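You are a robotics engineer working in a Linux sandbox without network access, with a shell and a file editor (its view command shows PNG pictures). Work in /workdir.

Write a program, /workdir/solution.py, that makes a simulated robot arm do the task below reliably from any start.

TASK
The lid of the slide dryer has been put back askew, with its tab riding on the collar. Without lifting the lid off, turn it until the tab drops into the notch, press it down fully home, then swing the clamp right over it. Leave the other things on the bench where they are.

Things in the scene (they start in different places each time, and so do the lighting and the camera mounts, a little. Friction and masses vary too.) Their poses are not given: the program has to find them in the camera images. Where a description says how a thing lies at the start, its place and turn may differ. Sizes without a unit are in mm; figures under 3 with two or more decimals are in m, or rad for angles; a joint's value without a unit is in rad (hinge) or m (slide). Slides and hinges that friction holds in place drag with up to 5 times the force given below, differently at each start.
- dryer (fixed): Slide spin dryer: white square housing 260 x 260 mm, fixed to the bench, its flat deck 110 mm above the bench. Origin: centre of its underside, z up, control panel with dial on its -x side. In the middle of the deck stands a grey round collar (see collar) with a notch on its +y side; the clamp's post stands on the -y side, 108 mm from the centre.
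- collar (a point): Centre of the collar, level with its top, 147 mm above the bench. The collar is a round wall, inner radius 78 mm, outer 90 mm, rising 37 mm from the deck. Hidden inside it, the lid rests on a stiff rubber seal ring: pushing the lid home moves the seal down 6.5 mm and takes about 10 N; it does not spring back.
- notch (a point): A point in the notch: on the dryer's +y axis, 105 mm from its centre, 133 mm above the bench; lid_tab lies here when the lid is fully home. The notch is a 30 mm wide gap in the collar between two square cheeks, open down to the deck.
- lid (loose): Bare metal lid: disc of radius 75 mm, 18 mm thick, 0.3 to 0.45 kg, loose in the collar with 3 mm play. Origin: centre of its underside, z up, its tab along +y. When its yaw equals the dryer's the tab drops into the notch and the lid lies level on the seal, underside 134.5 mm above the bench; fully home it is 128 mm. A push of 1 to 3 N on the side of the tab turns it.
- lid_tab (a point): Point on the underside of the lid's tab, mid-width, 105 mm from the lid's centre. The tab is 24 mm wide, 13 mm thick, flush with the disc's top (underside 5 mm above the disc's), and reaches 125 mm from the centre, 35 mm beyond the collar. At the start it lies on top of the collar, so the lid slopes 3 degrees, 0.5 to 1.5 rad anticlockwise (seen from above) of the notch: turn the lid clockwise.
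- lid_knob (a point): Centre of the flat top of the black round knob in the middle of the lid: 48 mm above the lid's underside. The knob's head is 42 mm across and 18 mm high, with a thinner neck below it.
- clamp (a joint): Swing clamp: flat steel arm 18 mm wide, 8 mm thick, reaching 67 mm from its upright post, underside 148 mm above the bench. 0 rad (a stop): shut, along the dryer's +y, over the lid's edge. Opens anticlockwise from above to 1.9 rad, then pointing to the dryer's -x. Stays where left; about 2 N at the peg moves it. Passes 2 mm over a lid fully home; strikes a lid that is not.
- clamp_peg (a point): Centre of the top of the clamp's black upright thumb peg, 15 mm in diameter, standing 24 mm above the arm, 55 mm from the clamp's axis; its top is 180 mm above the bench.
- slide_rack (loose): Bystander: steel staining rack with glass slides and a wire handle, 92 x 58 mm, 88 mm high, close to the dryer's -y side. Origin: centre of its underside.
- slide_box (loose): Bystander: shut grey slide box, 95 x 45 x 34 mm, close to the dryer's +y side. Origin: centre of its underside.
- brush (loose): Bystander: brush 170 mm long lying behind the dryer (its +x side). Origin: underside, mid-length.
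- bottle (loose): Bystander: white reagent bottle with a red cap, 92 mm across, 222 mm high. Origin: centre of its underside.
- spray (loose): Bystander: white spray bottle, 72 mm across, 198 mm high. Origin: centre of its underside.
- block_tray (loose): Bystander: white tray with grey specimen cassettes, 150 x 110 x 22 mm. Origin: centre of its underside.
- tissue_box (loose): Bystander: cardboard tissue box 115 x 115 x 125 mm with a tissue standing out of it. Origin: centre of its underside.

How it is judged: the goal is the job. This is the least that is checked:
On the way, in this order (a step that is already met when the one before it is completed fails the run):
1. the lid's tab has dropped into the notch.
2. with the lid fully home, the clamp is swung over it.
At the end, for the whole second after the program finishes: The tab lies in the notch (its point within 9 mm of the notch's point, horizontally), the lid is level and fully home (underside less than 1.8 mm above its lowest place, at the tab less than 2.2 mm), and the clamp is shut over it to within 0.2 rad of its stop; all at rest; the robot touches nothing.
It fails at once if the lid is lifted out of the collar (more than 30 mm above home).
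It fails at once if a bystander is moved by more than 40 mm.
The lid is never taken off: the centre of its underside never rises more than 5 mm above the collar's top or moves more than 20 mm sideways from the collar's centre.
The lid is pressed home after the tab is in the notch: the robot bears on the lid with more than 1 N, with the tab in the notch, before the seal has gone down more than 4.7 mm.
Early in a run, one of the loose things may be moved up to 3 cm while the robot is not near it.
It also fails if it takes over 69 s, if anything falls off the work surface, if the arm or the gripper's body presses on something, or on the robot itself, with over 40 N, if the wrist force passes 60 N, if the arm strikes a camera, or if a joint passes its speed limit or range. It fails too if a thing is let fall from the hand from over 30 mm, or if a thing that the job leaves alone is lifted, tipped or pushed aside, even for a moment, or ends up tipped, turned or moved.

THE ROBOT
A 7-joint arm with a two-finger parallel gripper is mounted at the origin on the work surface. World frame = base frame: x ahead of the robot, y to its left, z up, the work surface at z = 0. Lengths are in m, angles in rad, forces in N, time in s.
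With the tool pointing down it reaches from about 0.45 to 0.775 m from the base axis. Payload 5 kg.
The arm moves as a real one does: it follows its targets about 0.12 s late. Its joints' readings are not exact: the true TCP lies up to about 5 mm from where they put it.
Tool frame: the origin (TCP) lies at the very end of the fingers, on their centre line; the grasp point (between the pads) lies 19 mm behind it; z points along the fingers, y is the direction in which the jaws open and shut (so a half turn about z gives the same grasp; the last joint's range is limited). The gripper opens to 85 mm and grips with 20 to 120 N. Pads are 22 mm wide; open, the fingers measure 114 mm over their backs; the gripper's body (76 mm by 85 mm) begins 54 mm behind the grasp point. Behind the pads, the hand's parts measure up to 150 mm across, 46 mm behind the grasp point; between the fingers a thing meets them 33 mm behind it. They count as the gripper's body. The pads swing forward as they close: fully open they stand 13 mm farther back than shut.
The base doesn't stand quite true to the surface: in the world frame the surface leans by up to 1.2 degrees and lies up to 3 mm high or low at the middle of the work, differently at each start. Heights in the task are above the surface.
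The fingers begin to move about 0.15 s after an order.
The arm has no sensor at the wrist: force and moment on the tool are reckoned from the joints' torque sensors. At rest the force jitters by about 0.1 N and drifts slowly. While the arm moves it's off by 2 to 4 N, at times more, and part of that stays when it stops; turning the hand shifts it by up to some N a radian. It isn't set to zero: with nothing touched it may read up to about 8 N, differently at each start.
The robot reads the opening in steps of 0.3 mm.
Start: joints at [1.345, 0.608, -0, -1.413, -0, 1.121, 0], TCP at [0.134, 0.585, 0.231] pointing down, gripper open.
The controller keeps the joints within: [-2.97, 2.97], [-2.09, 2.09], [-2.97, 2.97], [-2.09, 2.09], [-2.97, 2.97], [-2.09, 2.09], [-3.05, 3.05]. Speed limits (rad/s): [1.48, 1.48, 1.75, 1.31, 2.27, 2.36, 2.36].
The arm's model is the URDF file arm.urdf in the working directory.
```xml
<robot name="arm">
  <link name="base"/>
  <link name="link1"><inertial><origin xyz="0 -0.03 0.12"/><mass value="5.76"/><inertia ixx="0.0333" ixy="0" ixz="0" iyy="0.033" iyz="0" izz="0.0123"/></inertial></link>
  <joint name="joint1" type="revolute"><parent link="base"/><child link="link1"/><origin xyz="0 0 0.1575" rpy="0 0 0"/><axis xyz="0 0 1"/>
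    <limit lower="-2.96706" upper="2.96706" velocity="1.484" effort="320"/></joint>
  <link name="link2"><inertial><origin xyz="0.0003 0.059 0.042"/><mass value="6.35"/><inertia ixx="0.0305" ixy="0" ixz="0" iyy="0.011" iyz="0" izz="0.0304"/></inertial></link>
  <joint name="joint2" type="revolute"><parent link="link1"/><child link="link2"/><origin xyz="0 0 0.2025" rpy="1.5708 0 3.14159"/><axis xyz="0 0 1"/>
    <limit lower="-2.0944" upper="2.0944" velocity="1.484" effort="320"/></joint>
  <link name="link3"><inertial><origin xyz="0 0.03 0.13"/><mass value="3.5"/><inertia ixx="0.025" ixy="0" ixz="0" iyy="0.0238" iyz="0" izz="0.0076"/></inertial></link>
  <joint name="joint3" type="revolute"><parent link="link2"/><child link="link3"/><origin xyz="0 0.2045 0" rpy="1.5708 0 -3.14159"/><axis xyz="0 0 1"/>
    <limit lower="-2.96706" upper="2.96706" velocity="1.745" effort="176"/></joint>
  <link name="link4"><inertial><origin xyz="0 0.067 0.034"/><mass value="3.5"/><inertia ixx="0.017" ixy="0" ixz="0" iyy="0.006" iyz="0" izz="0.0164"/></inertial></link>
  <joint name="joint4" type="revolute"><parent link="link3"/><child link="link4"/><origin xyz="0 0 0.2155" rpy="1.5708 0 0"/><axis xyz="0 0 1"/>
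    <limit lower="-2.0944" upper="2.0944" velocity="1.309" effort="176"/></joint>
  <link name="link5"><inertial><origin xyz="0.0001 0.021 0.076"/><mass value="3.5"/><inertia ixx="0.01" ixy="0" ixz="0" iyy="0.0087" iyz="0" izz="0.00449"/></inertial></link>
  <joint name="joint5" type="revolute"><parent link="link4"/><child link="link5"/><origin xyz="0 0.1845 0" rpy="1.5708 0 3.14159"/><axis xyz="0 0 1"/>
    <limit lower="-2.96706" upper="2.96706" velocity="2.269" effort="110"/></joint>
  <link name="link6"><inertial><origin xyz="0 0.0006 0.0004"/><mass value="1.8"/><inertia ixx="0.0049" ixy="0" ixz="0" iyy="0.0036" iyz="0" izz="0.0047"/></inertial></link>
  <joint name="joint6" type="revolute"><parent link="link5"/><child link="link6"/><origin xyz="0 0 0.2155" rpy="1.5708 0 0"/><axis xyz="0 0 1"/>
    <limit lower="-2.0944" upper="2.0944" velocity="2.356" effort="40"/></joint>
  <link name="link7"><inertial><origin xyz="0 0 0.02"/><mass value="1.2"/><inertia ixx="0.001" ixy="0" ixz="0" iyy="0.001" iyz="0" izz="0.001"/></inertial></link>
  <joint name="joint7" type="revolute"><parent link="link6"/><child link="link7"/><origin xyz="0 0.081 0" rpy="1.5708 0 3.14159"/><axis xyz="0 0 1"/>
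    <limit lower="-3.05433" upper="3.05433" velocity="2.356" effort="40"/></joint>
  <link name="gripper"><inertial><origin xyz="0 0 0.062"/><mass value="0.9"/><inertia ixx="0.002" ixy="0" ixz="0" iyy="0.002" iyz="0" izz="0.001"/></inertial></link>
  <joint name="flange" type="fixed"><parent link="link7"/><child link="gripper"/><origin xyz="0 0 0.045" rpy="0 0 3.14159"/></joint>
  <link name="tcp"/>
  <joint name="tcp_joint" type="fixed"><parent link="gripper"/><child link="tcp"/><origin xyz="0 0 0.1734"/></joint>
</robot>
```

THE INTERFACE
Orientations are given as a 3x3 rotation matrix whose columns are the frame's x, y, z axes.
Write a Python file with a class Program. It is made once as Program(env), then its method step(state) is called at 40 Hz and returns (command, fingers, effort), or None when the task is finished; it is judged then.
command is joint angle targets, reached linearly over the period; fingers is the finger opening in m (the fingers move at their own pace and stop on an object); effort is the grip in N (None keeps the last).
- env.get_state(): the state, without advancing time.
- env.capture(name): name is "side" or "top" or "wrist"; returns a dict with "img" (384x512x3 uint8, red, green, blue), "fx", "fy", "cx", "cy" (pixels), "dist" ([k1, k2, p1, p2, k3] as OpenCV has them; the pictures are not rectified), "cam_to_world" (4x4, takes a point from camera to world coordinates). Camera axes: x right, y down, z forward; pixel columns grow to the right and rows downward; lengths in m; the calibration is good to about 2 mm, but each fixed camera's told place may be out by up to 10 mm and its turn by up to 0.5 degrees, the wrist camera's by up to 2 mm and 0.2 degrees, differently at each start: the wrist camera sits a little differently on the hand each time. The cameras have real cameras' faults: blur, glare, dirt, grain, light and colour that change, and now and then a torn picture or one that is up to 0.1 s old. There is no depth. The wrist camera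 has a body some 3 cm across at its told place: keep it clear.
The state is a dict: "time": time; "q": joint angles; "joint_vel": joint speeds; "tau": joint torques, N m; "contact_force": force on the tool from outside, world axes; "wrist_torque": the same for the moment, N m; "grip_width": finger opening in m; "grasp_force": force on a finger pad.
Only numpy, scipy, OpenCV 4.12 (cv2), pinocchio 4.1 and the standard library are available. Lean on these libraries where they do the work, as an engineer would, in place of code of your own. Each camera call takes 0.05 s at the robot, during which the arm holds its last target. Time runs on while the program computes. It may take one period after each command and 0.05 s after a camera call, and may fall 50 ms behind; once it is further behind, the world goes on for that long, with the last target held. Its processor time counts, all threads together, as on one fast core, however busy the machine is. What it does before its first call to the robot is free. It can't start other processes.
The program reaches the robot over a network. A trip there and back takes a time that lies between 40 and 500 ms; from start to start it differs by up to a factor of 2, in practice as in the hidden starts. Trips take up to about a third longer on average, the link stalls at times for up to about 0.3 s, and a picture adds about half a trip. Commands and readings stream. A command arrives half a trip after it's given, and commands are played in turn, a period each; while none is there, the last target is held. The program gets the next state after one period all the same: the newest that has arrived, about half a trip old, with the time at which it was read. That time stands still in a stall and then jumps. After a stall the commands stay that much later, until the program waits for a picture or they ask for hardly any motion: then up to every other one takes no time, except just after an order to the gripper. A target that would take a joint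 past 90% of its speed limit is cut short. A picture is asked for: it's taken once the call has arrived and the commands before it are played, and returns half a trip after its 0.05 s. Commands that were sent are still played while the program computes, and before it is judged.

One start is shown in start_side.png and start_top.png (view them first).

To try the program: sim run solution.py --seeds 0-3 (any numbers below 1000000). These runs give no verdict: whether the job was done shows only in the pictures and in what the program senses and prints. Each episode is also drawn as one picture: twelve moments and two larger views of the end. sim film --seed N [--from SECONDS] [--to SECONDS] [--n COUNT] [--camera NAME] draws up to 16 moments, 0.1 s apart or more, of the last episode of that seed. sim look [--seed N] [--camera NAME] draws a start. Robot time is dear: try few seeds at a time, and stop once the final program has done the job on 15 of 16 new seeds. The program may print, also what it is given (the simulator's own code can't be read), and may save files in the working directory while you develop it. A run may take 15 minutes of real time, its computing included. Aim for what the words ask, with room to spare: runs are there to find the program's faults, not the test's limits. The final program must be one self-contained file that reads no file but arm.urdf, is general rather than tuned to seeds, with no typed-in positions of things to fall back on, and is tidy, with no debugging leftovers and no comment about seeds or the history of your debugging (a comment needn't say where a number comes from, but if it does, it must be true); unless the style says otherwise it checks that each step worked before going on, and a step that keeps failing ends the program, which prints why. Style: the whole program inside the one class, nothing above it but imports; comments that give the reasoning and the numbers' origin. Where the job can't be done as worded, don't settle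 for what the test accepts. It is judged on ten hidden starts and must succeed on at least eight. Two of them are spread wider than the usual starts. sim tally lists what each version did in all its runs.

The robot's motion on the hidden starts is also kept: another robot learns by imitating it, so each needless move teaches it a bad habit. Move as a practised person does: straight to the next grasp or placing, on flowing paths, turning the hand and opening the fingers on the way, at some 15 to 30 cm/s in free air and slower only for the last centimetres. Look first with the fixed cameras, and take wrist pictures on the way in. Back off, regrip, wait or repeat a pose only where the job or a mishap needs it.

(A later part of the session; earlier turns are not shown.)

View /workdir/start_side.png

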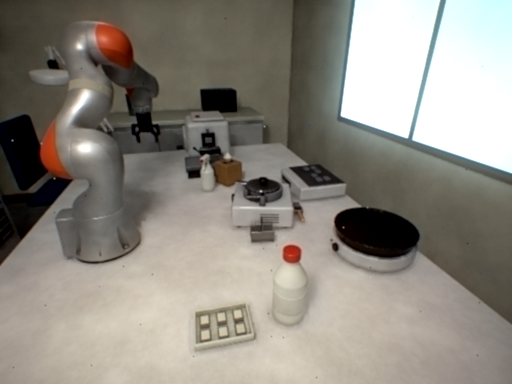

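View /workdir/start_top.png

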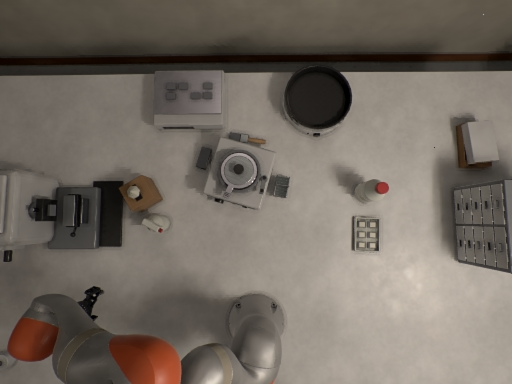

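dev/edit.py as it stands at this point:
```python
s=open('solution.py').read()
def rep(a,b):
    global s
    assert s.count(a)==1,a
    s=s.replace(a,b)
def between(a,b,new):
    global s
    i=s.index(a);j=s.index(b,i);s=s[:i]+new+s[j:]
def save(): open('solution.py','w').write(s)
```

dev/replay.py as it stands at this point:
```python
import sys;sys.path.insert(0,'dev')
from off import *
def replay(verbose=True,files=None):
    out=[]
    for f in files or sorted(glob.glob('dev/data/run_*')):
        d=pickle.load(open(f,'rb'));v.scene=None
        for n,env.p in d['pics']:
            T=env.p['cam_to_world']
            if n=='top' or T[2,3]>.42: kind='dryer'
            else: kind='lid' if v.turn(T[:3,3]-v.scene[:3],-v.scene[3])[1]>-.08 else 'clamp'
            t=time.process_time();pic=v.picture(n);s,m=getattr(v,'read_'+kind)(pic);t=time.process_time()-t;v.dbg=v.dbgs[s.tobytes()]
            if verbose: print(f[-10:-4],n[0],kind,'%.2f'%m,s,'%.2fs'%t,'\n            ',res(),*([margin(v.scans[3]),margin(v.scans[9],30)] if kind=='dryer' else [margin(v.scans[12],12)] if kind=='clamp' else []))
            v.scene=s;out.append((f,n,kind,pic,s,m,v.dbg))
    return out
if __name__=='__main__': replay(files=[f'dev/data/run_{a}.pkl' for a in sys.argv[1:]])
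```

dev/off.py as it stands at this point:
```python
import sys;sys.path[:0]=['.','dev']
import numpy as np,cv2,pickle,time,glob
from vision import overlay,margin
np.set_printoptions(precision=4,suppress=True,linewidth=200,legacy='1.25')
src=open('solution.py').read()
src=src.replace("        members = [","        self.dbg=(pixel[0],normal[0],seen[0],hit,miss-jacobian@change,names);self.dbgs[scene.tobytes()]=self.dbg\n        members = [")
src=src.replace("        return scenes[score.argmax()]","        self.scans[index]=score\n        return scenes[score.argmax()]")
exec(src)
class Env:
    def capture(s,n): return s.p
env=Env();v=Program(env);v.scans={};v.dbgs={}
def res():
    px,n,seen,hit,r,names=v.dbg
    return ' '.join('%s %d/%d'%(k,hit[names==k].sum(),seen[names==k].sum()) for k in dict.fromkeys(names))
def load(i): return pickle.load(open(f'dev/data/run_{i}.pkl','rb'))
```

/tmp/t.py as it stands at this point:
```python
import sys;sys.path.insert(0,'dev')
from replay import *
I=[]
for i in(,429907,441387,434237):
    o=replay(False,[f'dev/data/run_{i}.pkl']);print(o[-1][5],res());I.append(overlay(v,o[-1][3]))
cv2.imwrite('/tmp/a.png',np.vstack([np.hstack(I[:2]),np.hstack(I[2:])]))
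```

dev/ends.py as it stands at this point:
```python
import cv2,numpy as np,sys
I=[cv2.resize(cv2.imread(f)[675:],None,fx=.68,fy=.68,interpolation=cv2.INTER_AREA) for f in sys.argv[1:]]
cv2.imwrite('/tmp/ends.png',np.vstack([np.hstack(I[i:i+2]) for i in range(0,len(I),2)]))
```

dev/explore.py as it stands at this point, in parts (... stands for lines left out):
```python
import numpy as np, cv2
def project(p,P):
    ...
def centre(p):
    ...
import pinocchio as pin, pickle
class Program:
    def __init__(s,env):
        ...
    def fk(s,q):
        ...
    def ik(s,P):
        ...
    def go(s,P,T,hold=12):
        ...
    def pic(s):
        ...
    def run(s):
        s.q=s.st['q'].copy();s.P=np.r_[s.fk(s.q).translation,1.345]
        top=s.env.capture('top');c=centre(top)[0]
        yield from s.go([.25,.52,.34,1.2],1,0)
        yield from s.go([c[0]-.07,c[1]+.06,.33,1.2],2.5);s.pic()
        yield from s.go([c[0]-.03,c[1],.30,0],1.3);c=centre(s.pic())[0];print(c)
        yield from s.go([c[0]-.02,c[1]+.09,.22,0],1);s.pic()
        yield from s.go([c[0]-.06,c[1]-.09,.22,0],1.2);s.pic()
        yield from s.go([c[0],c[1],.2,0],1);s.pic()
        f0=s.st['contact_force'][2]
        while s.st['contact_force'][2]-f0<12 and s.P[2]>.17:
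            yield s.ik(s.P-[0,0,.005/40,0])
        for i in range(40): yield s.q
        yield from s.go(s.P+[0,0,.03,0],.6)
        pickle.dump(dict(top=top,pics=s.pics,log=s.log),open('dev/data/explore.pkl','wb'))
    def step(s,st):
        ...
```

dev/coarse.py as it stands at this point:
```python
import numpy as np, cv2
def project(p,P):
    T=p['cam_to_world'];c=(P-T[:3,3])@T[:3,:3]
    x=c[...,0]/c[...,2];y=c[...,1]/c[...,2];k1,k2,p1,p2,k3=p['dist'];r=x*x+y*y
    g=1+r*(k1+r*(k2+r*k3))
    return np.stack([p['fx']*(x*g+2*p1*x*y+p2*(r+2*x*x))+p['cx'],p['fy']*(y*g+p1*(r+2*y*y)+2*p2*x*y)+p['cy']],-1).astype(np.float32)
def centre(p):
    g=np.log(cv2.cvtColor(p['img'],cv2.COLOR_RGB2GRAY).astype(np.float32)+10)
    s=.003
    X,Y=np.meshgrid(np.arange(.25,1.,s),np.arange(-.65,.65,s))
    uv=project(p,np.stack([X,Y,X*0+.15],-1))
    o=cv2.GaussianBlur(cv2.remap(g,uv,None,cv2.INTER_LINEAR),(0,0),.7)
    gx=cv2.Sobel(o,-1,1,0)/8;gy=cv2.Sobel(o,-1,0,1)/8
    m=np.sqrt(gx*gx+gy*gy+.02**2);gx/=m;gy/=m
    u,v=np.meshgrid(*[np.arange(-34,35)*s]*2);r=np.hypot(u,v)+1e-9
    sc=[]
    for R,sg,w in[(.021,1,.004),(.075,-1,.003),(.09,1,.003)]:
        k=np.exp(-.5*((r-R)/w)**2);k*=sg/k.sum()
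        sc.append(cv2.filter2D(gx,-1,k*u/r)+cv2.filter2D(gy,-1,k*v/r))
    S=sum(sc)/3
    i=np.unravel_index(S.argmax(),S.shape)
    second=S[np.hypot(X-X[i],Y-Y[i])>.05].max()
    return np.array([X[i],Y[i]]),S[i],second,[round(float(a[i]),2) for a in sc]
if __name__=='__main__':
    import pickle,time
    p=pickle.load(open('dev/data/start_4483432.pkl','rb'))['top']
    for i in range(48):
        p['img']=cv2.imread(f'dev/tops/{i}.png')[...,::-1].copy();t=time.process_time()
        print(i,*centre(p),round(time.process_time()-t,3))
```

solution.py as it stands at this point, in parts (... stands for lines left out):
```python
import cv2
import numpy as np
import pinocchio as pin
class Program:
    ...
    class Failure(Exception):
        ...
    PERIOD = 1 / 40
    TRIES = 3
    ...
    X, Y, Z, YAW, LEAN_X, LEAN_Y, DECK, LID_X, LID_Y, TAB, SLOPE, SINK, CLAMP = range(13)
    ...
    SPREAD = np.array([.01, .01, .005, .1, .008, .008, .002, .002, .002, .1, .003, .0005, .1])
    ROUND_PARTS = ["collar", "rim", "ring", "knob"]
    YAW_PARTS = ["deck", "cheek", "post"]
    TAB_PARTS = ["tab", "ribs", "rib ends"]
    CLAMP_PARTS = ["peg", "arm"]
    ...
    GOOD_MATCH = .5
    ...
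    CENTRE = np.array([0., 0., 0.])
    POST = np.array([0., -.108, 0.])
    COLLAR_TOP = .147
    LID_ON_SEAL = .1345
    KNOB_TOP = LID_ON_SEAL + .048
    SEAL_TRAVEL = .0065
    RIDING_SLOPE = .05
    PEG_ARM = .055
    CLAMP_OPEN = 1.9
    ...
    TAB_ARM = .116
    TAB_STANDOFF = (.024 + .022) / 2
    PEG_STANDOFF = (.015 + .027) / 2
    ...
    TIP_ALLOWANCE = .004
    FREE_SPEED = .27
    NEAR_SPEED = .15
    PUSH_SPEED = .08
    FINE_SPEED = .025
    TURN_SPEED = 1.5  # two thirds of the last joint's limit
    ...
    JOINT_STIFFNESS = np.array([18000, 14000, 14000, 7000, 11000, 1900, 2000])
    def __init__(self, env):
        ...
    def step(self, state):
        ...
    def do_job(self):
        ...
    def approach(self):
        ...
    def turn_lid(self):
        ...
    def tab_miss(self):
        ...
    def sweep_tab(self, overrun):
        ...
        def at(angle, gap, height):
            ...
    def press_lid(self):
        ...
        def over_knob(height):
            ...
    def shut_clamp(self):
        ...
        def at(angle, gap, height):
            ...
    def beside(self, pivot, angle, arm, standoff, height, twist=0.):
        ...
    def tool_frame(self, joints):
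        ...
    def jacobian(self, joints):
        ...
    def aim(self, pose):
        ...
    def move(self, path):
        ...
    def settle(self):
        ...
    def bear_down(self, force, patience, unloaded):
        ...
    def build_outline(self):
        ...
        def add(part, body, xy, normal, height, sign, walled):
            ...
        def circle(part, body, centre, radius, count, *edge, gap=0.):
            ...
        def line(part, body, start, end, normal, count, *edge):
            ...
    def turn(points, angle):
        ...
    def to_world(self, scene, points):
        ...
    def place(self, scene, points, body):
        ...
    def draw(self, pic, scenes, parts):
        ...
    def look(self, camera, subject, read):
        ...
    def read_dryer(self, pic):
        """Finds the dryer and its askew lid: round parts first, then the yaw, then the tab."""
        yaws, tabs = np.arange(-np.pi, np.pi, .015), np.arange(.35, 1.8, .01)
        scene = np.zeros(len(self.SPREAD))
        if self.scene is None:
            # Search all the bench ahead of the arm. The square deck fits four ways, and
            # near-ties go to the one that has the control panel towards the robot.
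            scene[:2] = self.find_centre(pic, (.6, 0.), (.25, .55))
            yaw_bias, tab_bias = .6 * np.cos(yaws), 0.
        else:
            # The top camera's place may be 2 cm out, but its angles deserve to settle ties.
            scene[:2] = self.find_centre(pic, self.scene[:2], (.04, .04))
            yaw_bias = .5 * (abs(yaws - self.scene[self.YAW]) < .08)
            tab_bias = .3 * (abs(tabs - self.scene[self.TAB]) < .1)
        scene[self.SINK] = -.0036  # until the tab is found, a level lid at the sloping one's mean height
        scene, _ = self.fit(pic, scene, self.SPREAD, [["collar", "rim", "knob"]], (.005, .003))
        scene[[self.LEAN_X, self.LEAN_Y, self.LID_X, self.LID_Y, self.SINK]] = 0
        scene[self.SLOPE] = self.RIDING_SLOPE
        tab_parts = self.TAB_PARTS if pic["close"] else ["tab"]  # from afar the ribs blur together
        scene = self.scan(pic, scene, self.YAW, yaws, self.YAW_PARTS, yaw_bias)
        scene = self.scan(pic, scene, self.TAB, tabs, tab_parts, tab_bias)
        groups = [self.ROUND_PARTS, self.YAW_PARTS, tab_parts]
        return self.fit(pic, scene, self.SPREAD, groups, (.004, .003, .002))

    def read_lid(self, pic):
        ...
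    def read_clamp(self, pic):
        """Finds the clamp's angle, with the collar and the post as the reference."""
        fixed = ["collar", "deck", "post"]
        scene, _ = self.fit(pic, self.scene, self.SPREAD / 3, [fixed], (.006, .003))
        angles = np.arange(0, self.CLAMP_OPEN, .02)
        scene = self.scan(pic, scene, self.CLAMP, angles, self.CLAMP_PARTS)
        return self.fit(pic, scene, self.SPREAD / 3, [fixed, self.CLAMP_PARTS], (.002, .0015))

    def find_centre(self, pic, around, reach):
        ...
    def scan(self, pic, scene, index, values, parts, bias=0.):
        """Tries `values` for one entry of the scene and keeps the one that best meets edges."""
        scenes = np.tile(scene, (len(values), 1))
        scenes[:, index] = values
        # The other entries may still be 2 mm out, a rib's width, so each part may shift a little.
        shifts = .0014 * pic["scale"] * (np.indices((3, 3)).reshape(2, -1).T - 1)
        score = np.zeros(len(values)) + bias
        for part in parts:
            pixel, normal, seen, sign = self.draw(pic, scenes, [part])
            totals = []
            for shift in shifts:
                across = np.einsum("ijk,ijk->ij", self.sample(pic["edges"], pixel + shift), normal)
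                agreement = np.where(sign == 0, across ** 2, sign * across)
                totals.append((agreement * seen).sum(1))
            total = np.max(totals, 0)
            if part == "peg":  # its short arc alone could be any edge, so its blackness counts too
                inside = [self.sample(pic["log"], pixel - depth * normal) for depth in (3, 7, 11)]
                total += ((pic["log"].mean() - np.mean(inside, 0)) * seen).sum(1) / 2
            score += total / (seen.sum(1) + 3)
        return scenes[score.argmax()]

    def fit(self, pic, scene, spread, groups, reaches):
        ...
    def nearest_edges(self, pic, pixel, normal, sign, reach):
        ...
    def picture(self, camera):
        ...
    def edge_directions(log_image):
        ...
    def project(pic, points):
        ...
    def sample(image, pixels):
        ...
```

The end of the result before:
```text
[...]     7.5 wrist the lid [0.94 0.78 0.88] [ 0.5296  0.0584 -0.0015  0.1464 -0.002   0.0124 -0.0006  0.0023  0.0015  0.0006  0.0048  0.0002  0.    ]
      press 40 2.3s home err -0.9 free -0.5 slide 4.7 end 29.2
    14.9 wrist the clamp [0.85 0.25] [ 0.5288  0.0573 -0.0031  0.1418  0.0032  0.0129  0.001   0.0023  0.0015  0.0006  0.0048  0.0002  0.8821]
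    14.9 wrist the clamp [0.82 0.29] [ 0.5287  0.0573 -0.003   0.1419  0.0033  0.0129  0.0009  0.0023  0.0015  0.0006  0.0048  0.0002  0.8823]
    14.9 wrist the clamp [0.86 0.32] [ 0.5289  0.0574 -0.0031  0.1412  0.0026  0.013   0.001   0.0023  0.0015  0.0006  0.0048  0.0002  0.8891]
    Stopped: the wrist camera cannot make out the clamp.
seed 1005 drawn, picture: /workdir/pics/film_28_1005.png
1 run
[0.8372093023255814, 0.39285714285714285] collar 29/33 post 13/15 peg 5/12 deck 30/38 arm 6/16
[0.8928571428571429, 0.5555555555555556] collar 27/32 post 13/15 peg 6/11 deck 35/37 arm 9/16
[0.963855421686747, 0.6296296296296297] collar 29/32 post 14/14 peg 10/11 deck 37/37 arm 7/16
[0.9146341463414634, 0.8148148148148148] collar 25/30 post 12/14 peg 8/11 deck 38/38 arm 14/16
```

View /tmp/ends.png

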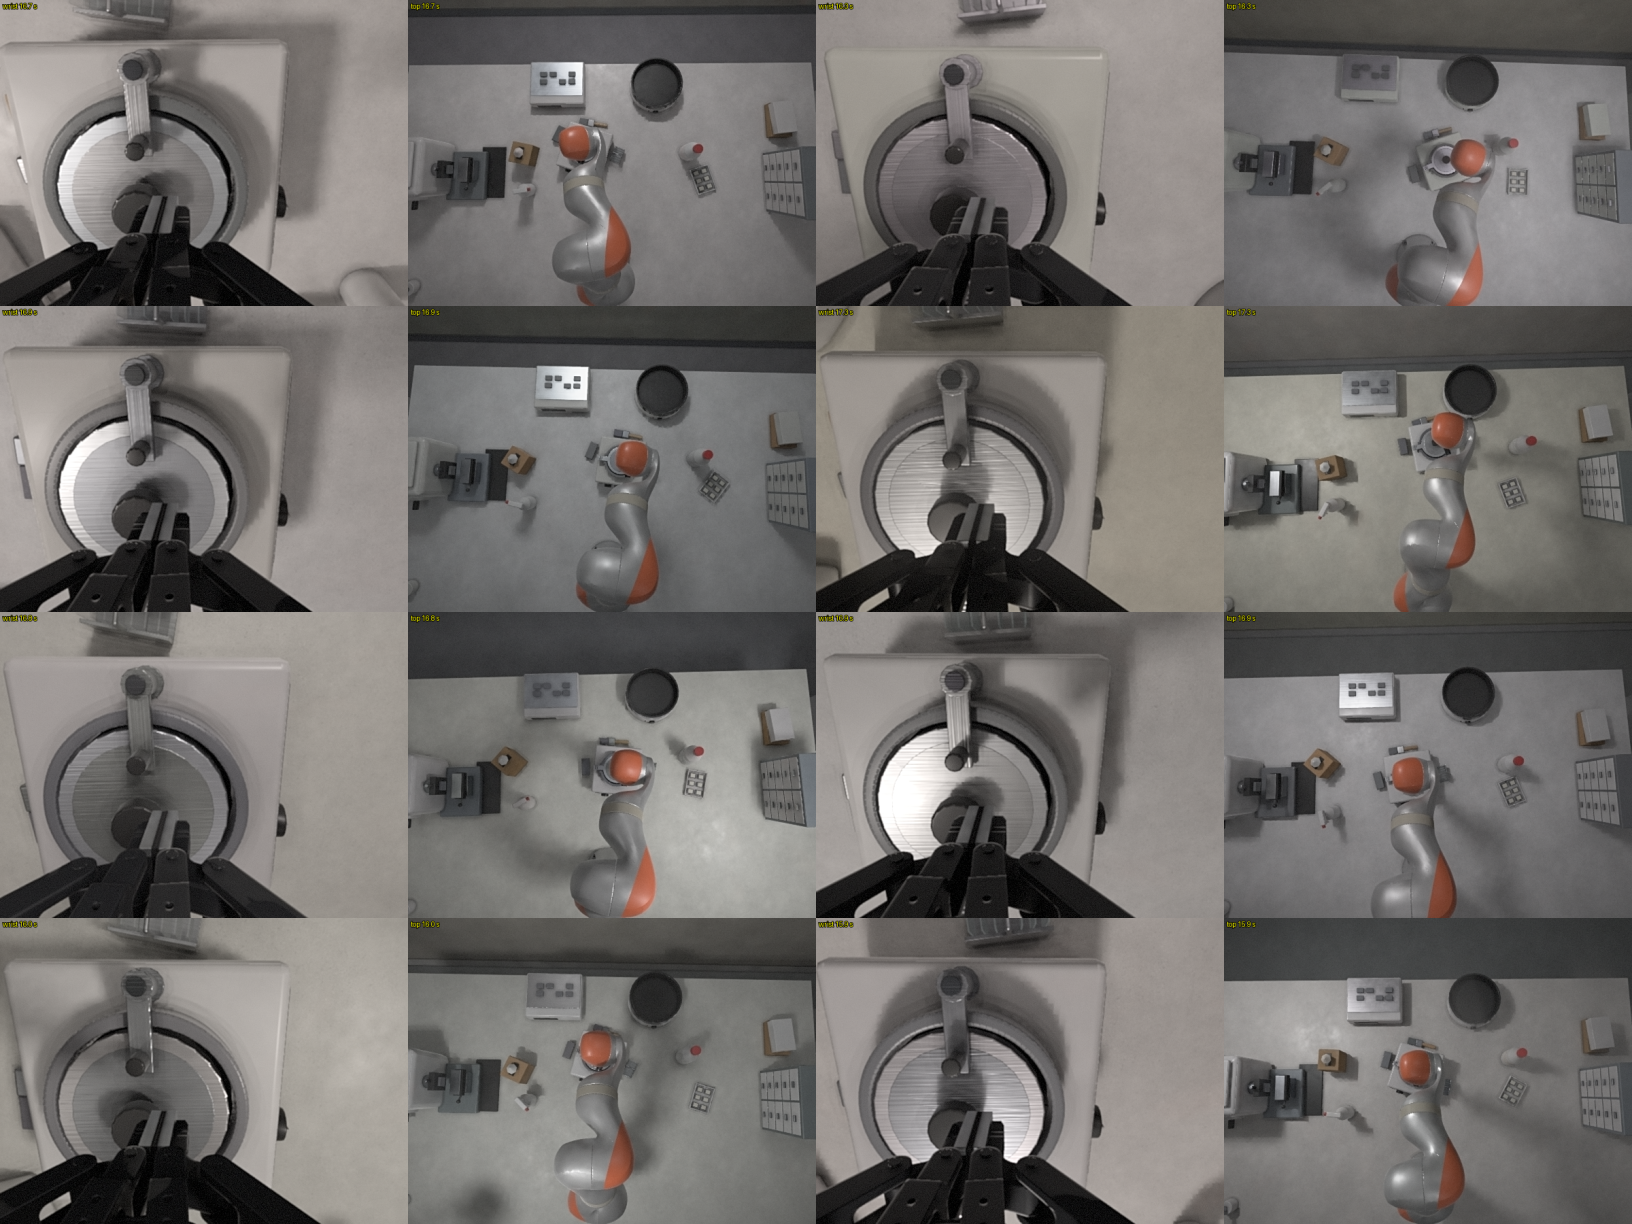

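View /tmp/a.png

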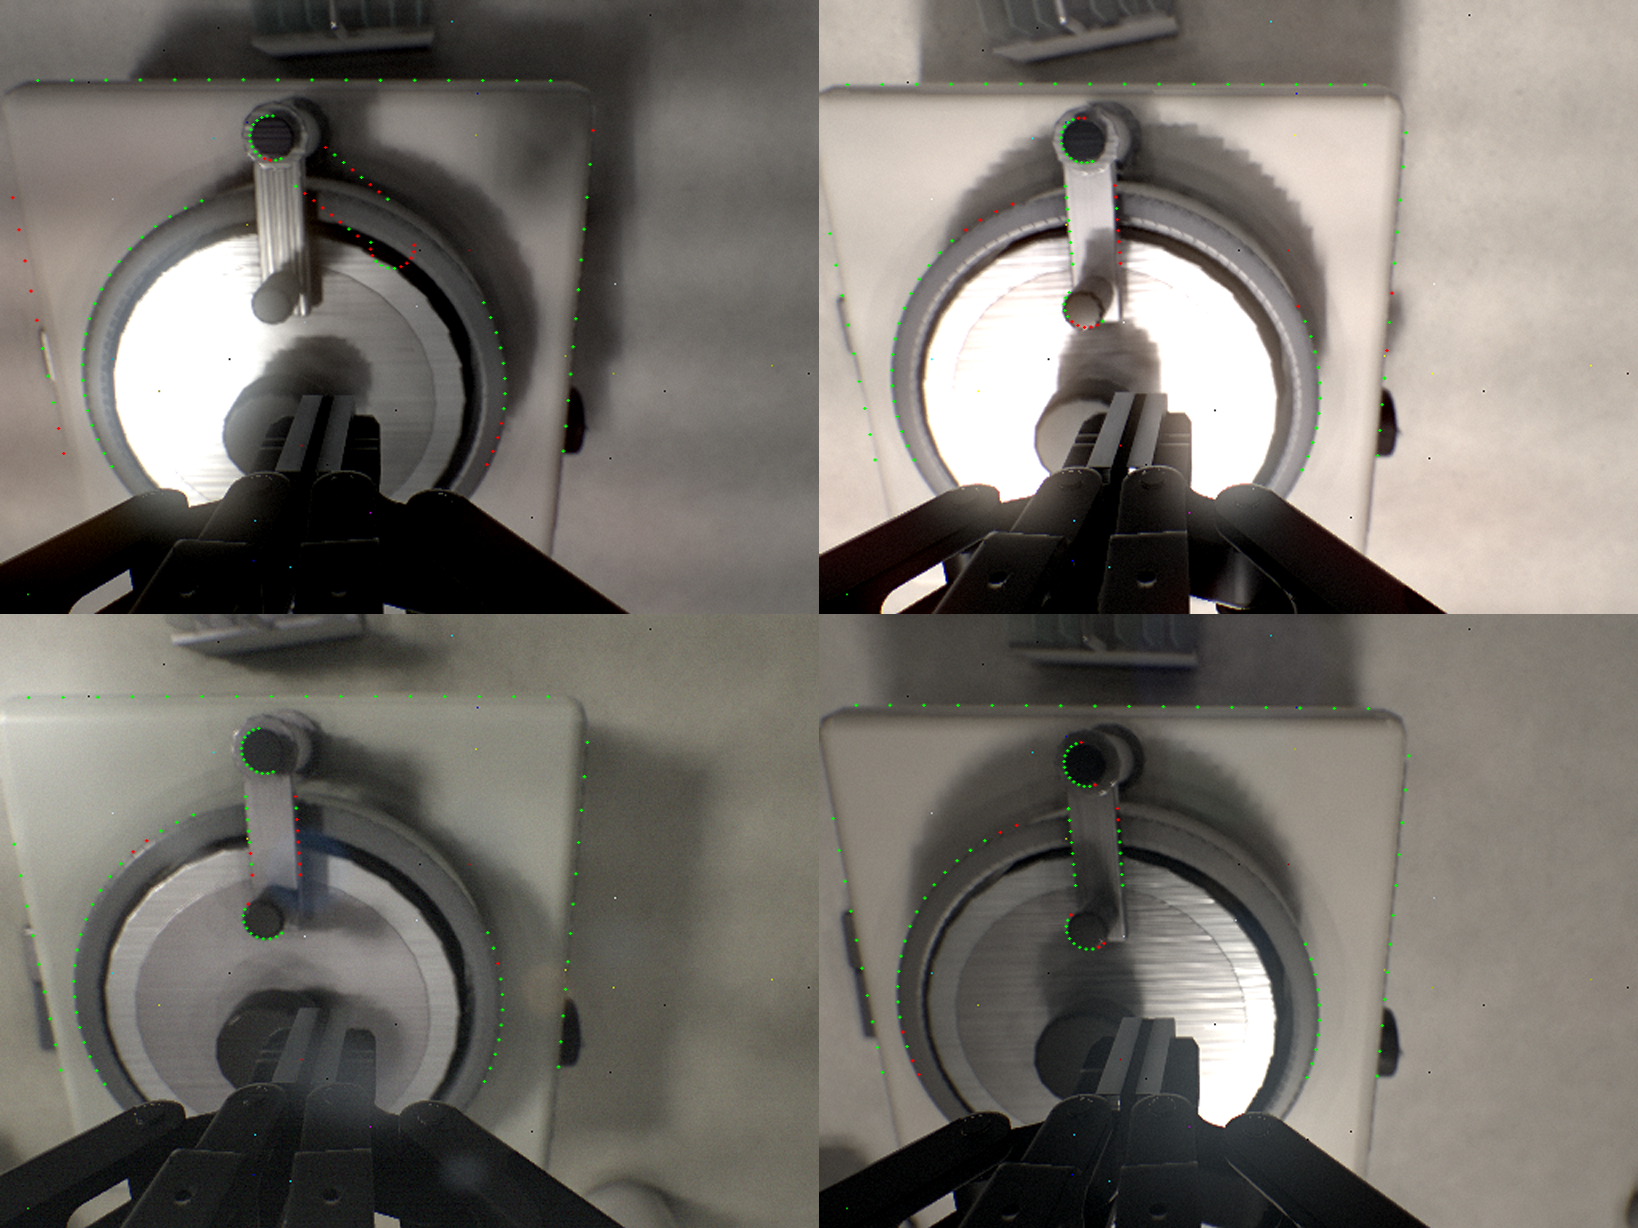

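```bash
cd /workdir; PYTHONPATH=dev python3 - <<'E'
from edit import *
between('            total = np.max(totals, 0)','        return scenes[score','            score += np.max(totals, 0) / (seen.sum(1) + 3)\n')
save()
E
python3 dev/replay.py | grep -A1 clamp | grep -v '^--' | paste - - | awk '{print $1,$4,$5,$6,"|",$(NF-14),$(NF-13),"|",$(NF-7),$(NF-6),$(NF-3),$(NF-2),$(NF-1),$NF}'
cat > /tmp/t.py <<'E'
import sys;sys.path.insert(0,'dev')
from off import *
env.p=pickle.load(open('dev/data/explore.pkl','rb'))['top']
for i in range(48):
    env.p['img']=cv2.imread(f'dev/tops/{i}.png')[...,::-1].copy()
    s,m=v.read_dryer(v.picture('top'));print(i,s[[3,9]],np.round(m,2),margin(v.scans[3]),margin(v.scans[9],30))
E
python3 /tmp/t.py
```

```text
424490 [0.94 0.93] [ | 0.008 ] | peg 11/11 arm 14/16 (1.56, 1.09)
429907 [0.88 0.63] [ | 0.0004 0.2793] | peg 8/11 arm 9/16 (1.28, 0.97)
429907 [0.89 0.56] [ | 0.0004 0.0086] | peg 6/11 arm 9/16 (1.12, 1.0)
434237 [0.91 0.81] [ | 0.0003 0.0192] | peg 8/11 arm 14/16 (1.19, 0.97)
438881 [0.96 0.78] [ | 0.0004 -0.0071] | peg 7/11 arm 14/16 (1.37, 1.01)
439024 [0.85 0.85] [ | 0.0004 0.3064] | peg 9/11 arm 14/16 (1.51, 0.96)
439024 [0.93 0.74] [ | -0.01 ] | peg 9/11 arm 11/16 (1.48, 0.98)
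441387 [0.96 0.63] [ | 0.0003 -0.0038] | peg 10/11 arm 7/16 (1.49, 1.12)
442917 [0.89 0.93] [ | 0.0004 0.0152] | peg 11/11 arm 14/16 (1.56, 0.85)
448132 [0.98 0.83] [ | 0.0004 -0.0063] | peg 5/7 arm 14/16 (1.38, 1.03)
448343 [0.81 0.81] [ | 0.0004 -0.0042] | peg 2/5 arm 15/16 (1.32, 1.03)
460602 [0.86 0.89] [ | 0.0002 0.0092] | peg 11/11 arm 13/16 (1.55, 1.07)
460602 [0.85 0.81] [ | 0.008 ] | peg 11/11 arm 11/16 (1.56, 1.03)
460602 [0.82 0.86] [ | 0.006 ] | peg 12/12 arm 12/16 (1.56, 1.08)
465048 [0.91 0.93] [ | 0.0003 0.0394] | peg 9/11 arm 16/16 (1.56, 0.99)
467735 [0.98 1. ] | 0.0002 0.0165] | peg 11/11 arm 16/16 (1.56, 0.87)
0 [-0.4566  1.2233] [0.94 1.   0.94] (2.72, 1.72) (0.59, 0.26)
1 [0.5003 0.8925] [0.72 1.   0.75] (2.74, 1.66) (0.61, 0.27)
2 [-0.3976  0.5465] [0.78 1.   1.  ] (2.8, 1.8) (0.65, 0.23)
3 [0.0861 0.6579] [0.84 1.   1.  ] (2.81, 1.64) (0.64, 0.55)
4 [-0.4032  0.6657] [0.8  0.98 0.64] (2.43, 1.88) (0.56, 0.49)
5 [-0.1785  0.5471] [0.8  0.98 0.94] (2.76, 1.87) (0.68, 0.19)
6 [-0.1166  0.8316] [0.67 0.91 0.92] (2.56, 1.87) (0.68, 0.24)
7 [-0.2661  1.3039] [0.81 0.98 0.83] (2.66, 1.61) (0.71, 0.4)
8 [0.2821 0.8935] [0.93 0.92 1.  ] (2.58, 1.94) (0.7, 0.31)
9 [0.335  1.4031] [0.58 1.   0.89] (2.4, 1.61) (0.66, 0.51)
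10 [-0.3623  1.3417] [0.87 0.93 0.86] (2.51, 1.9) (0.64, 0.27)
11 [-0.4462  0.6332] [0.72 0.94 0.97] (2.46, 1.8) (0.63, 0.28)
12 [-0.3038  0.6164] [0.75 0.95 1.  ] (2.7, 1.58) (0.82, 0.5)
13 [-0.2045  0.4821] [0.58 1.   0.75] (2.56, 1.72) (0.5, 0.23)
14 [0.3681 1.2166] [0.65 0.91 0.78] (2.39, 1.76) (0.6, 0.48)
15 [-0.4368  0.8272] [0.65 0.95 0.94] (2.53, 1.55) (0.69, 0.38)
16 [-0.1124  1.3618] [0.68 0.98 0.75] (2.67, 1.95) (0.58, 0.31)
17 [-0.113   1.0943] [0.92 0.99 1.  ] (2.87, 1.87) (0.68, 0.36)
18 [-0.4172  1.0728] [0.69 0.85 0.78] (2.36, 1.88) (0.66, 0.35)
19 [-0.408   1.0327] [0.89 0.98 1.  ] (2.63, 1.82) (0.71, 0.42)
20 [0.0546 1.4831] [0.69 0.98 0.92] (2.4, 1.81) (0.65, 0.46)
21 [-0.3668  0.5953] [0.71 0.93 0.86] (2.53, 1.72) (0.68, 0.53)
22 [0.1908 1.327 ] [0.7  0.99 0.92] (2.56, 2.02) (0.7, 0.32)
23 [-0.3785  0.9295] [0.81 0.91 0.89] (2.42, 1.46) (0.65, 0.38)
24 [0.0009 0.5823] [0.68 1.   0.75] (2.92, 2.0) (0.63, 0.41)
25 [-0.084   1.2919] [0.69 1.   1.  ] (2.6, 1.94) (0.84, 0.56)
26 [0.2208 0.6697] [0.72 1.   0.94] (2.51, 1.78) (0.63, 0.23)
27 [-0.18    0.7033] [0.62 0.95 0.97] (2.48, 1.87) (0.7, 0.36)
28 [-0.4462  1.4368] [0.63 0.94 1.  ] (2.53, 1.7) (0.85, 0.54)
29 [-0.1809  0.8759] [0.91 1.   1.  ] (2.83, 1.96) (0.7, 0.36)
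30 [0.1526 0.6038] [0.63 0.86 0.97] (2.45, 1.84) (0.67, 0.29)
31 [-0.0175  0.6685] [0.65 0.88 0.97] (2.47, 1.88) (0.66, 0.47)
32 [-0.1135  1.1534] [0.95 0.91 0.81] (2.55, 1.64) (0.61, 0.57)
33 [-0.2423  1.034 ] [0.88 1.   0.75] (2.86, 1.87) (0.59, 0.41)
34 [0.1508 1.4158] [0.93 0.91 0.94] (2.59, 1.75) (0.78, 0.45)
35 [0.4932 1.3901] [0.88 0.96 0.97] (2.22, 1.76) (0.65, 0.21)
36 [-0.0934  1.3895] [0.78 0.92 1.  ] (2.4, 1.8) (0.81, 0.52)
37 [0.254  0.5542] [0.95 0.95 0.86] (2.83, 1.89) (0.68, 0.25)
38 [0.1405 0.9945] [0.66 0.96 0.81] (2.61, 1.81) (0.59, 0.42)
39 [-0.1728  0.7416] [0.62 0.85 1.  ] (2.37, 1.67) (0.74, 0.39)
40 [-0.4098  0.8347] [0.87 0.98 1.  ] (2.78, 1.9) (0.6, 0.3)
41 [0.3395 1.118 ] [0.96 0.88 0.97] (2.57, 1.84) (0.79, 0.47)
42 [0.1888 1.2987] [0.92 0.96 1.  ] (2.72, 2.01) (0.85, 0.42)
43 [0.3466 0.758 ] [0.87 1.   0.97] (2.69, 1.92) (0.64, 0.27)
44 [0.5211 0.8454] [0.67 0.99 0.92] (2.47, 1.72) (0.67, 0.34)
45 [0.3354 1.0965] [0.98 0.99 0.89] (2.26, 1.69) (0.59, 0.38)
46 [0.1531 1.2932] [0.95 0.98 0.69] (2.41, 1.79) (0.57, 0.33)
47 [-0.4316  0.5445] [0.72 0.95 0.97] (2.73, 1.78) (0.68, 0.34)
```

```bash
cd /workdir; PYTHONPATH=dev python3 - <<'E'
from edit import *
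rep('''        tab_parts = self.TAB_PARTS if pic["close"] else ["tab"]  # from afar the ribs blur together
''','''        round_parts, tab_parts = self.ROUND_PARTS, self.TAB_PARTS
        if not pic["close"]:  # from afar the lid's faint ring and the tab's ribs blur away
            round_parts, tab_parts = ["collar", "rim", "knob"], ["tab"]
''')
rep("groups = [self.ROUND_PARTS, self.YAW_PARTS, tab_parts]","groups = [round_parts, self.YAW_PARTS, tab_parts]")
rep('''        scene = self.scan(pic, scene, self.CLAMP, angles, self.CLAMP_PARTS)
''','''        # The collar's edges can pass for a half-open arm, so near-ties go to the smaller angle.
        scene = self.scan(pic, scene, self.CLAMP, angles, self.CLAMP_PARTS, -.15 * angles)
''')
save()
E
sim run solution.py --seeds 2000-2015 > /tmp/final.txt; grep -v -e printed -e drawn /tmp/final.txt | sed 's/peaks.*: {/{/' | paste - - - | cut -c1-200; python3 dev/ends.py $(grep drawn /tmp/final.txt | awk '{print $NF}' | head -8); cp /tmp/ends.png /tmp/ends1.png; python3 dev/ends.py $(grep drawn /tmp/final.txt | awk '{print $NF}' | tail -8); grep -c drawn /tmp/final.txt
```

View /tmp/ends1.png

View /tmp/ends.png

```text
seed 2000: ran (16.4 s, 0.07 s of it while the program computed)	  {'wrist_N': 32.35, 'joint_speed': 0.62}	    Done: the lid is home and the clamp is shut.
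seed 2001: ran (17.4 s, 0.08 s of it while the program computed)	  {'wrist_N': 33.36, 'joint_speed': 0.63}	    Done: the lid is home and the clamp is shut.
seed 2002: ran (15.12 s, 0.07 s of it while the program computed)	  {'wrist_N': 31.27, 'joint_speed': 0.64}	    Done: the lid is home and the clamp is shut.
seed 2003: ran (16.03 s, 0.07 s of it while the program computed)	  {'wrist_N': 31.66, 'joint_speed': 0.64}	    Done: the lid is home and the clamp is shut.
seed 2004: ran (17.08 s, 0.07 s of it while the program computed)	  {'wrist_N': 31.89, 'joint_speed': 0.64}	    Done: the lid is home and the clamp is shut.
seed 2005: ran (17.27 s, 0.07 s of it while the program computed)	  {'wrist_N': 32.83, 'joint_speed': 0.63}	    Done: the lid is home and the clamp is shut.
seed 2006: ran (16.87 s, 0.05 s of it while the program computed)	  {'wrist_N': 31.37, 'joint_speed': 0.63}	    Done: the lid is home and the clamp is shut.
seed 2007: ran (15.76 s, 0.07 s of it while the program computed)	  {'wrist_N': 32.82, 'joint_speed': 0.64}	    Done: the lid is home and the clamp is shut.
seed 2008: ran (18.33 s, 0.07 s of it while the program computed)	  {'wrist_N': 31.5, 'joint_speed': 0.65}	    Done: the lid is home and the clamp is shut.
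seed 2009: ran (16.42 s, 0.07 s of it while the program computed)	  {'wrist_N': 33.65, 'joint_speed': 0.63}	    Done: the lid is home and the clamp is shut.
seed 2010: ran (16.17 s, 0.06 s of it while the program computed)	  {'wrist_N': 32.17, 'joint_speed': 0.64}	    Done: the lid is home and the clamp is shut.
seed 2011: ran (16.93 s, 0.07 s of it while the program computed)	  {'wrist_N': 31.72, 'joint_speed': 0.63}	    Done: the lid is home and the clamp is shut.
seed 2012: ran (17.32 s, 0.05 s of it while the program computed)	  {'wrist_N': 32.27, 'joint_speed': 0.64}	    Done: the lid is home and the clamp is shut.
seed 2013: ran (18.24 s, 0.05 s of it while the program computed)	  {'wrist_N': 32.28, 'joint_speed': 0.63}	    Done: the lid is home and the clamp is shut.
seed 2014: ran (16.73 s, 0.07 s of it while the program computed)	  {'wrist_N': 33.15, 'joint_speed': 0.63}	    Done: the lid is home and the clamp is shut.
seed 2015: ran (17.97 s, 0.07 s of it while the program computed)	  {'wrist_N': 33.36, 'joint_speed': 0.62}	    Done: the lid is home and the clamp is shut.
16 run		
16
```

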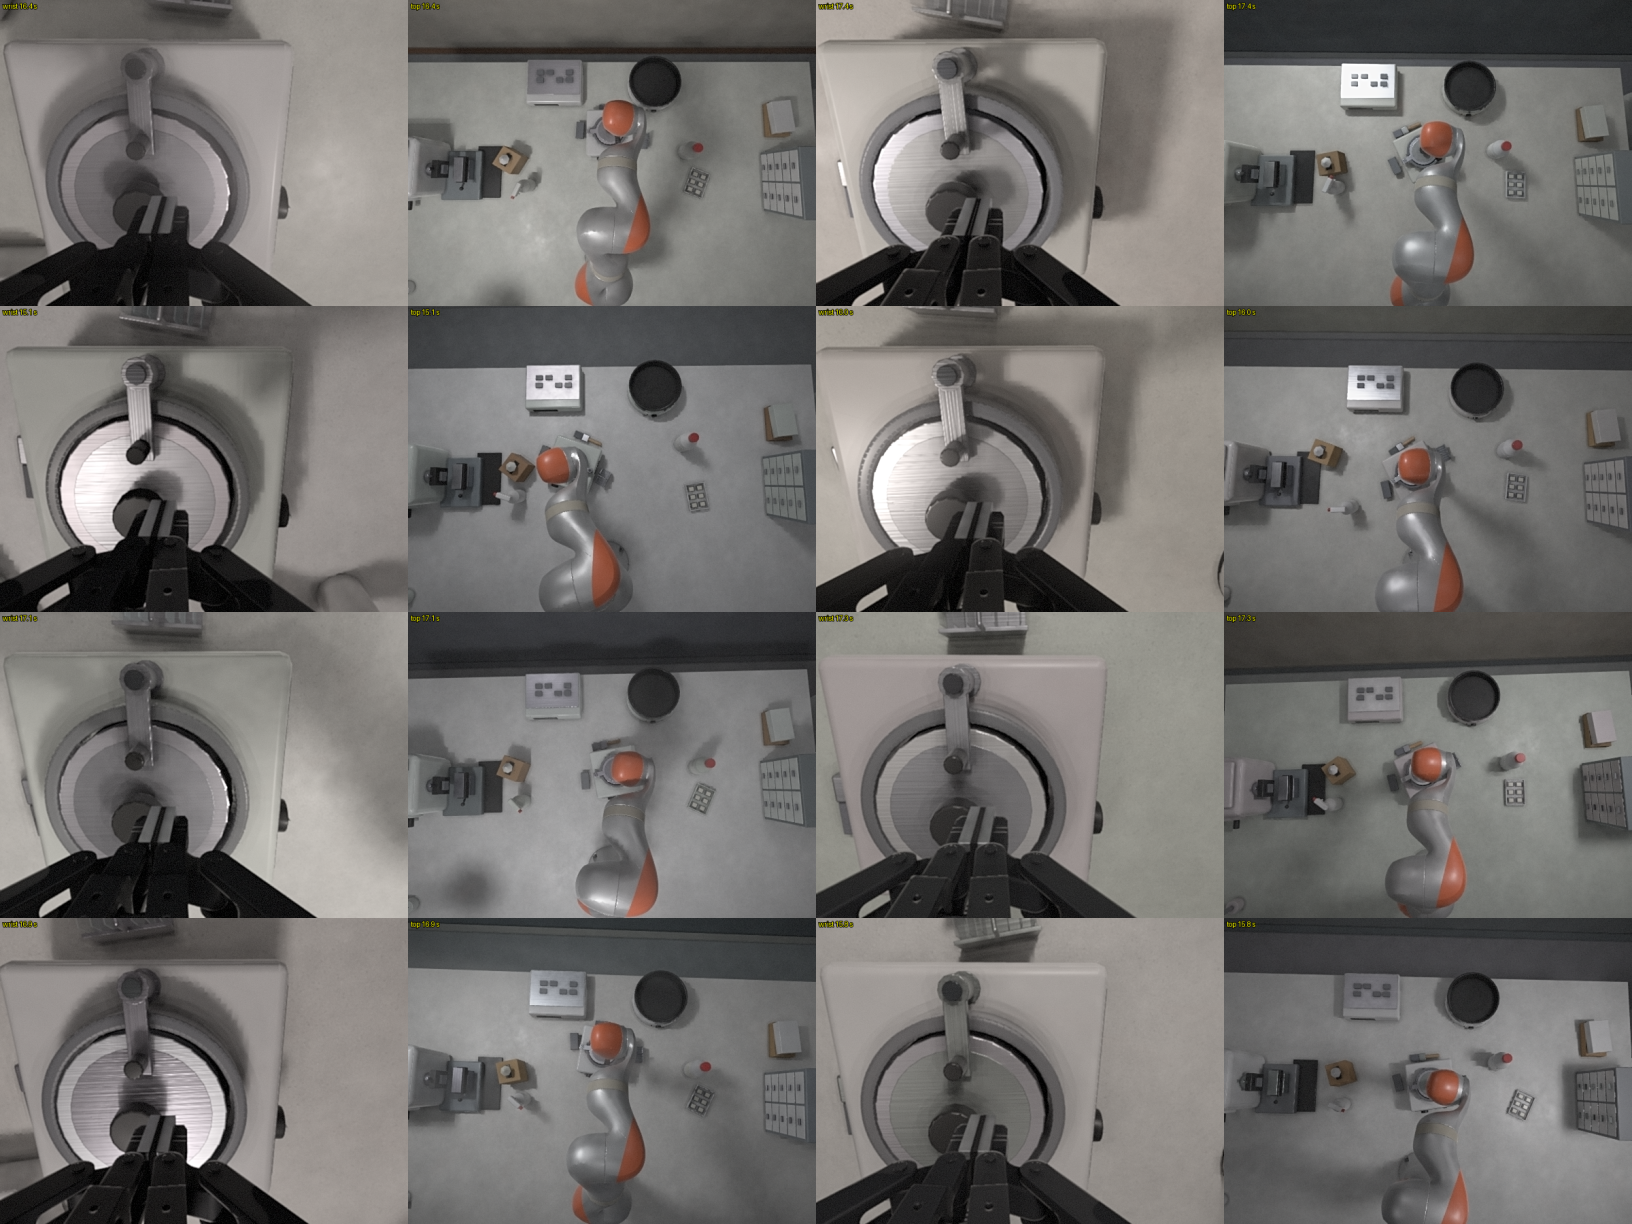

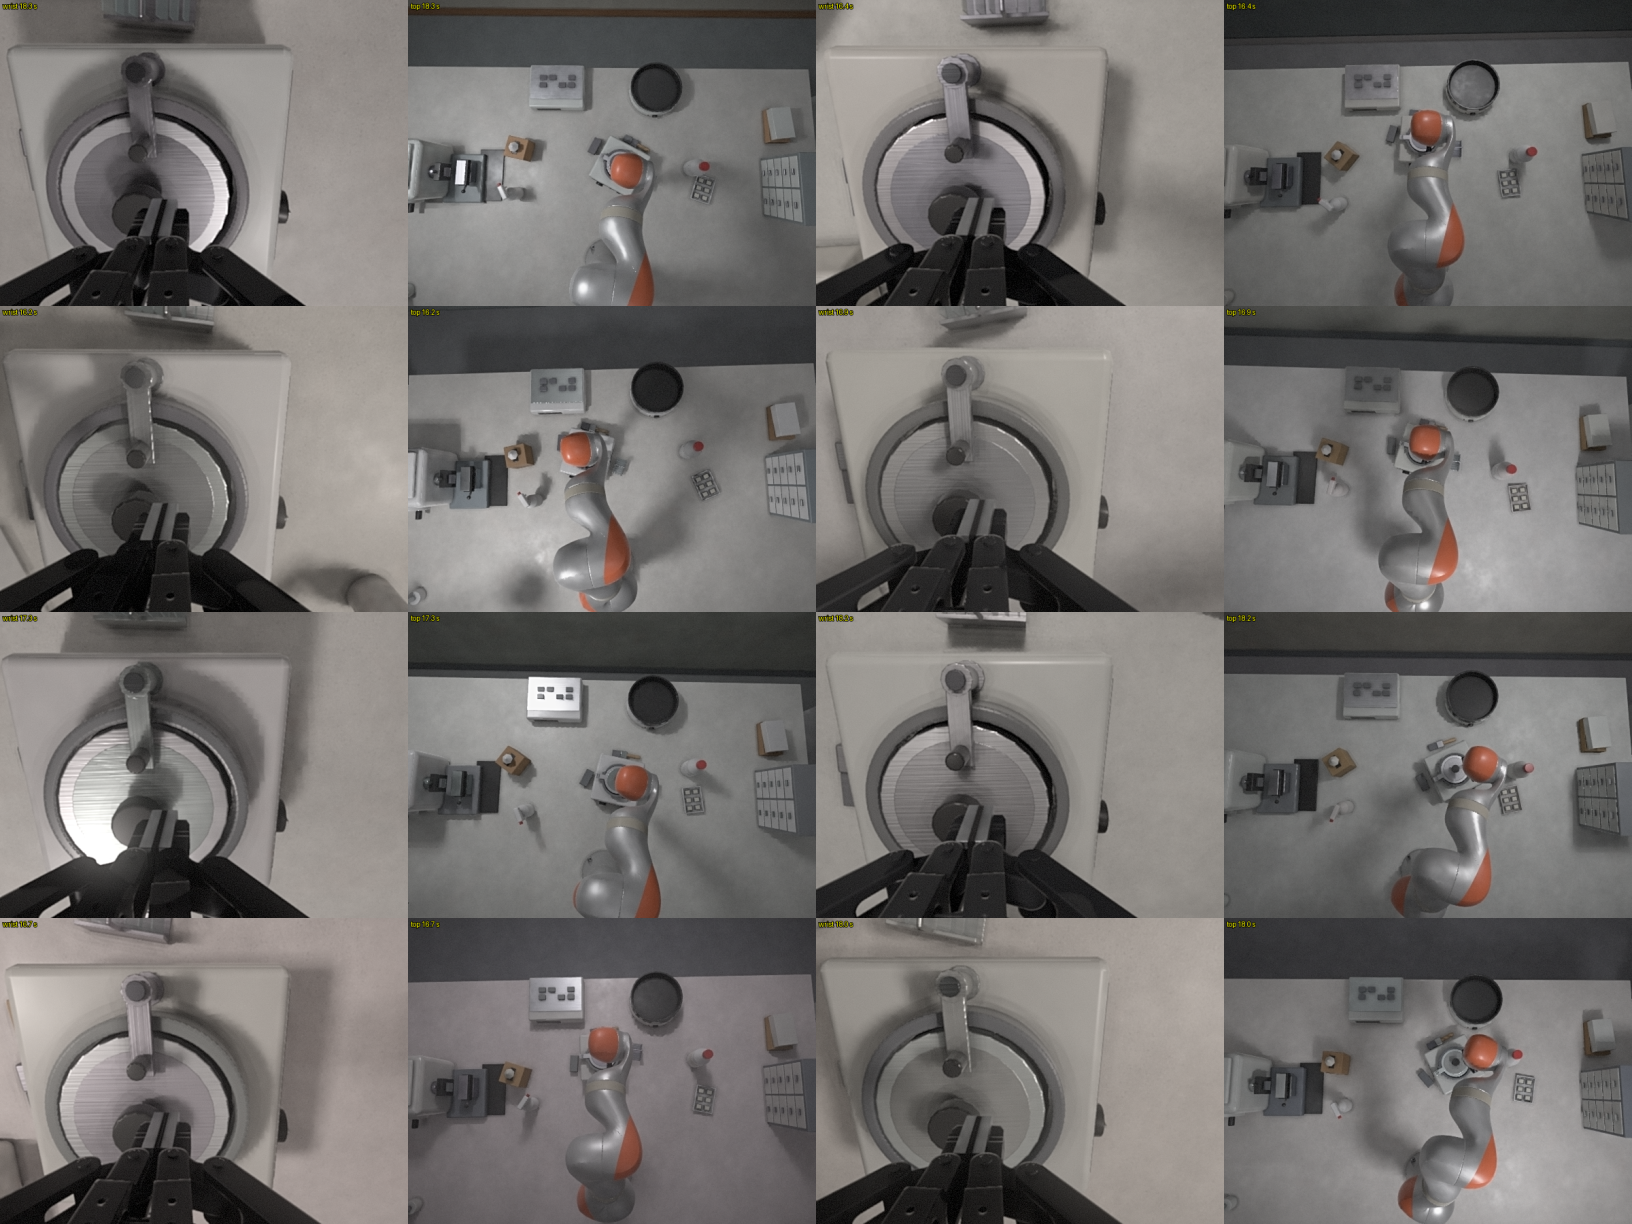

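```bash
cd /workdir; p=$(sim film --seed 2002 --n 12 --camera side | grep -o '/workdir[^ ]*png'); cp $p /tmp/a.png; sim tally; grep -n -i -e DEV -e seed -e pickle -e 'open(' solution.py; head -8 solution.py; rm -rf __pycache__
```

View /tmp/a.png

```text
version 1, dev/grab.py: 2 runs, on seeds 0-1; peak wrist force 0 N, highest fall 0 mm, largest shift of a thing to be left alone 0 mm
version 2, dev/explore.py: 1 runs, on seeds 3; peak wrist force 14 N, highest fall 0 mm, largest shift of a thing to be left alone 0 mm
version 3, dev/logged.py: 1 runs, on seeds 3; peak wrist force 60 N, highest fall 0 mm, largest shift of a thing to be left alone 0 mm
version 4, dev/logged.py: 1 runs, on seeds 3; peak wrist force 40 N, highest fall 0 mm, largest shift of a thing to be left alone 0 mm
version 5, dev/logged.py: 4 runs, on seeds 0-2,28; peak wrist force 45 N, highest fall 0 mm, largest shift of a thing to be left alone 0 mm
version 6, dev/logged.py: 6 runs, on seeds 2,5,8,20,26,28; peak wrist force 32 N, highest fall 0 mm, largest shift of a thing to be left alone 0 mm
version 7, dev/faults.py: 2 runs, on seeds 24-25; peak wrist force 28 N, highest fall 1 mm, largest shift of a thing to be left alone 0 mm
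version 8, dev/faults.py: 2 runs, on seeds 24,42; peak wrist force 49 N, highest fall 1 mm, largest shift of a thing to be left alone 0 mm
version 9, solution.py: 8 runs, on seeds 1000-1007; peak wrist force 33 N, highest fall 0 mm, largest shift of a thing to be left alone 0 mm
version 10, dev/logged.py: 1 runs, on seeds 1005; peak wrist force 33 N, highest fall 0 mm, largest shift of a thing to be left alone 0 mm
version 11, solution.py as it stands: 16 runs, on seeds 2000-2015; peak wrist force 34 N, highest fall 0 mm, largest shift of a thing to be left alone 0 mm
import cv2
import numpy as np
import pinocchio as pin


class Program:
    """Seats the slide dryer's lid and shuts the clamp, using the shut fingers as a pusher.
```

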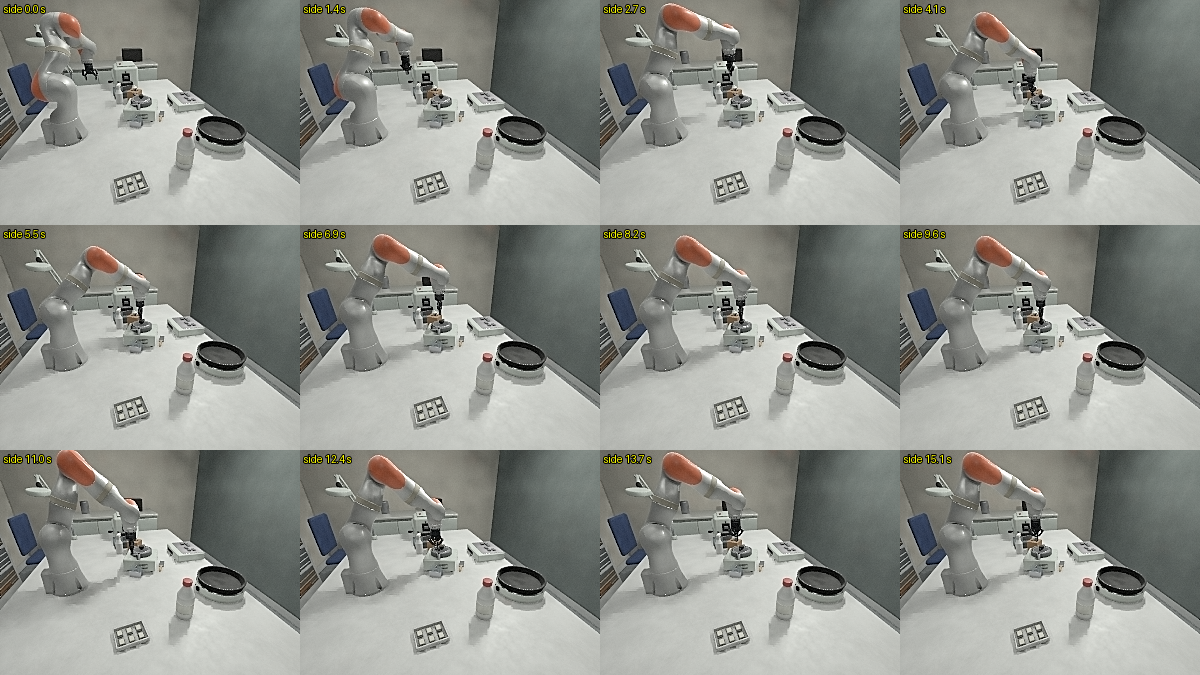

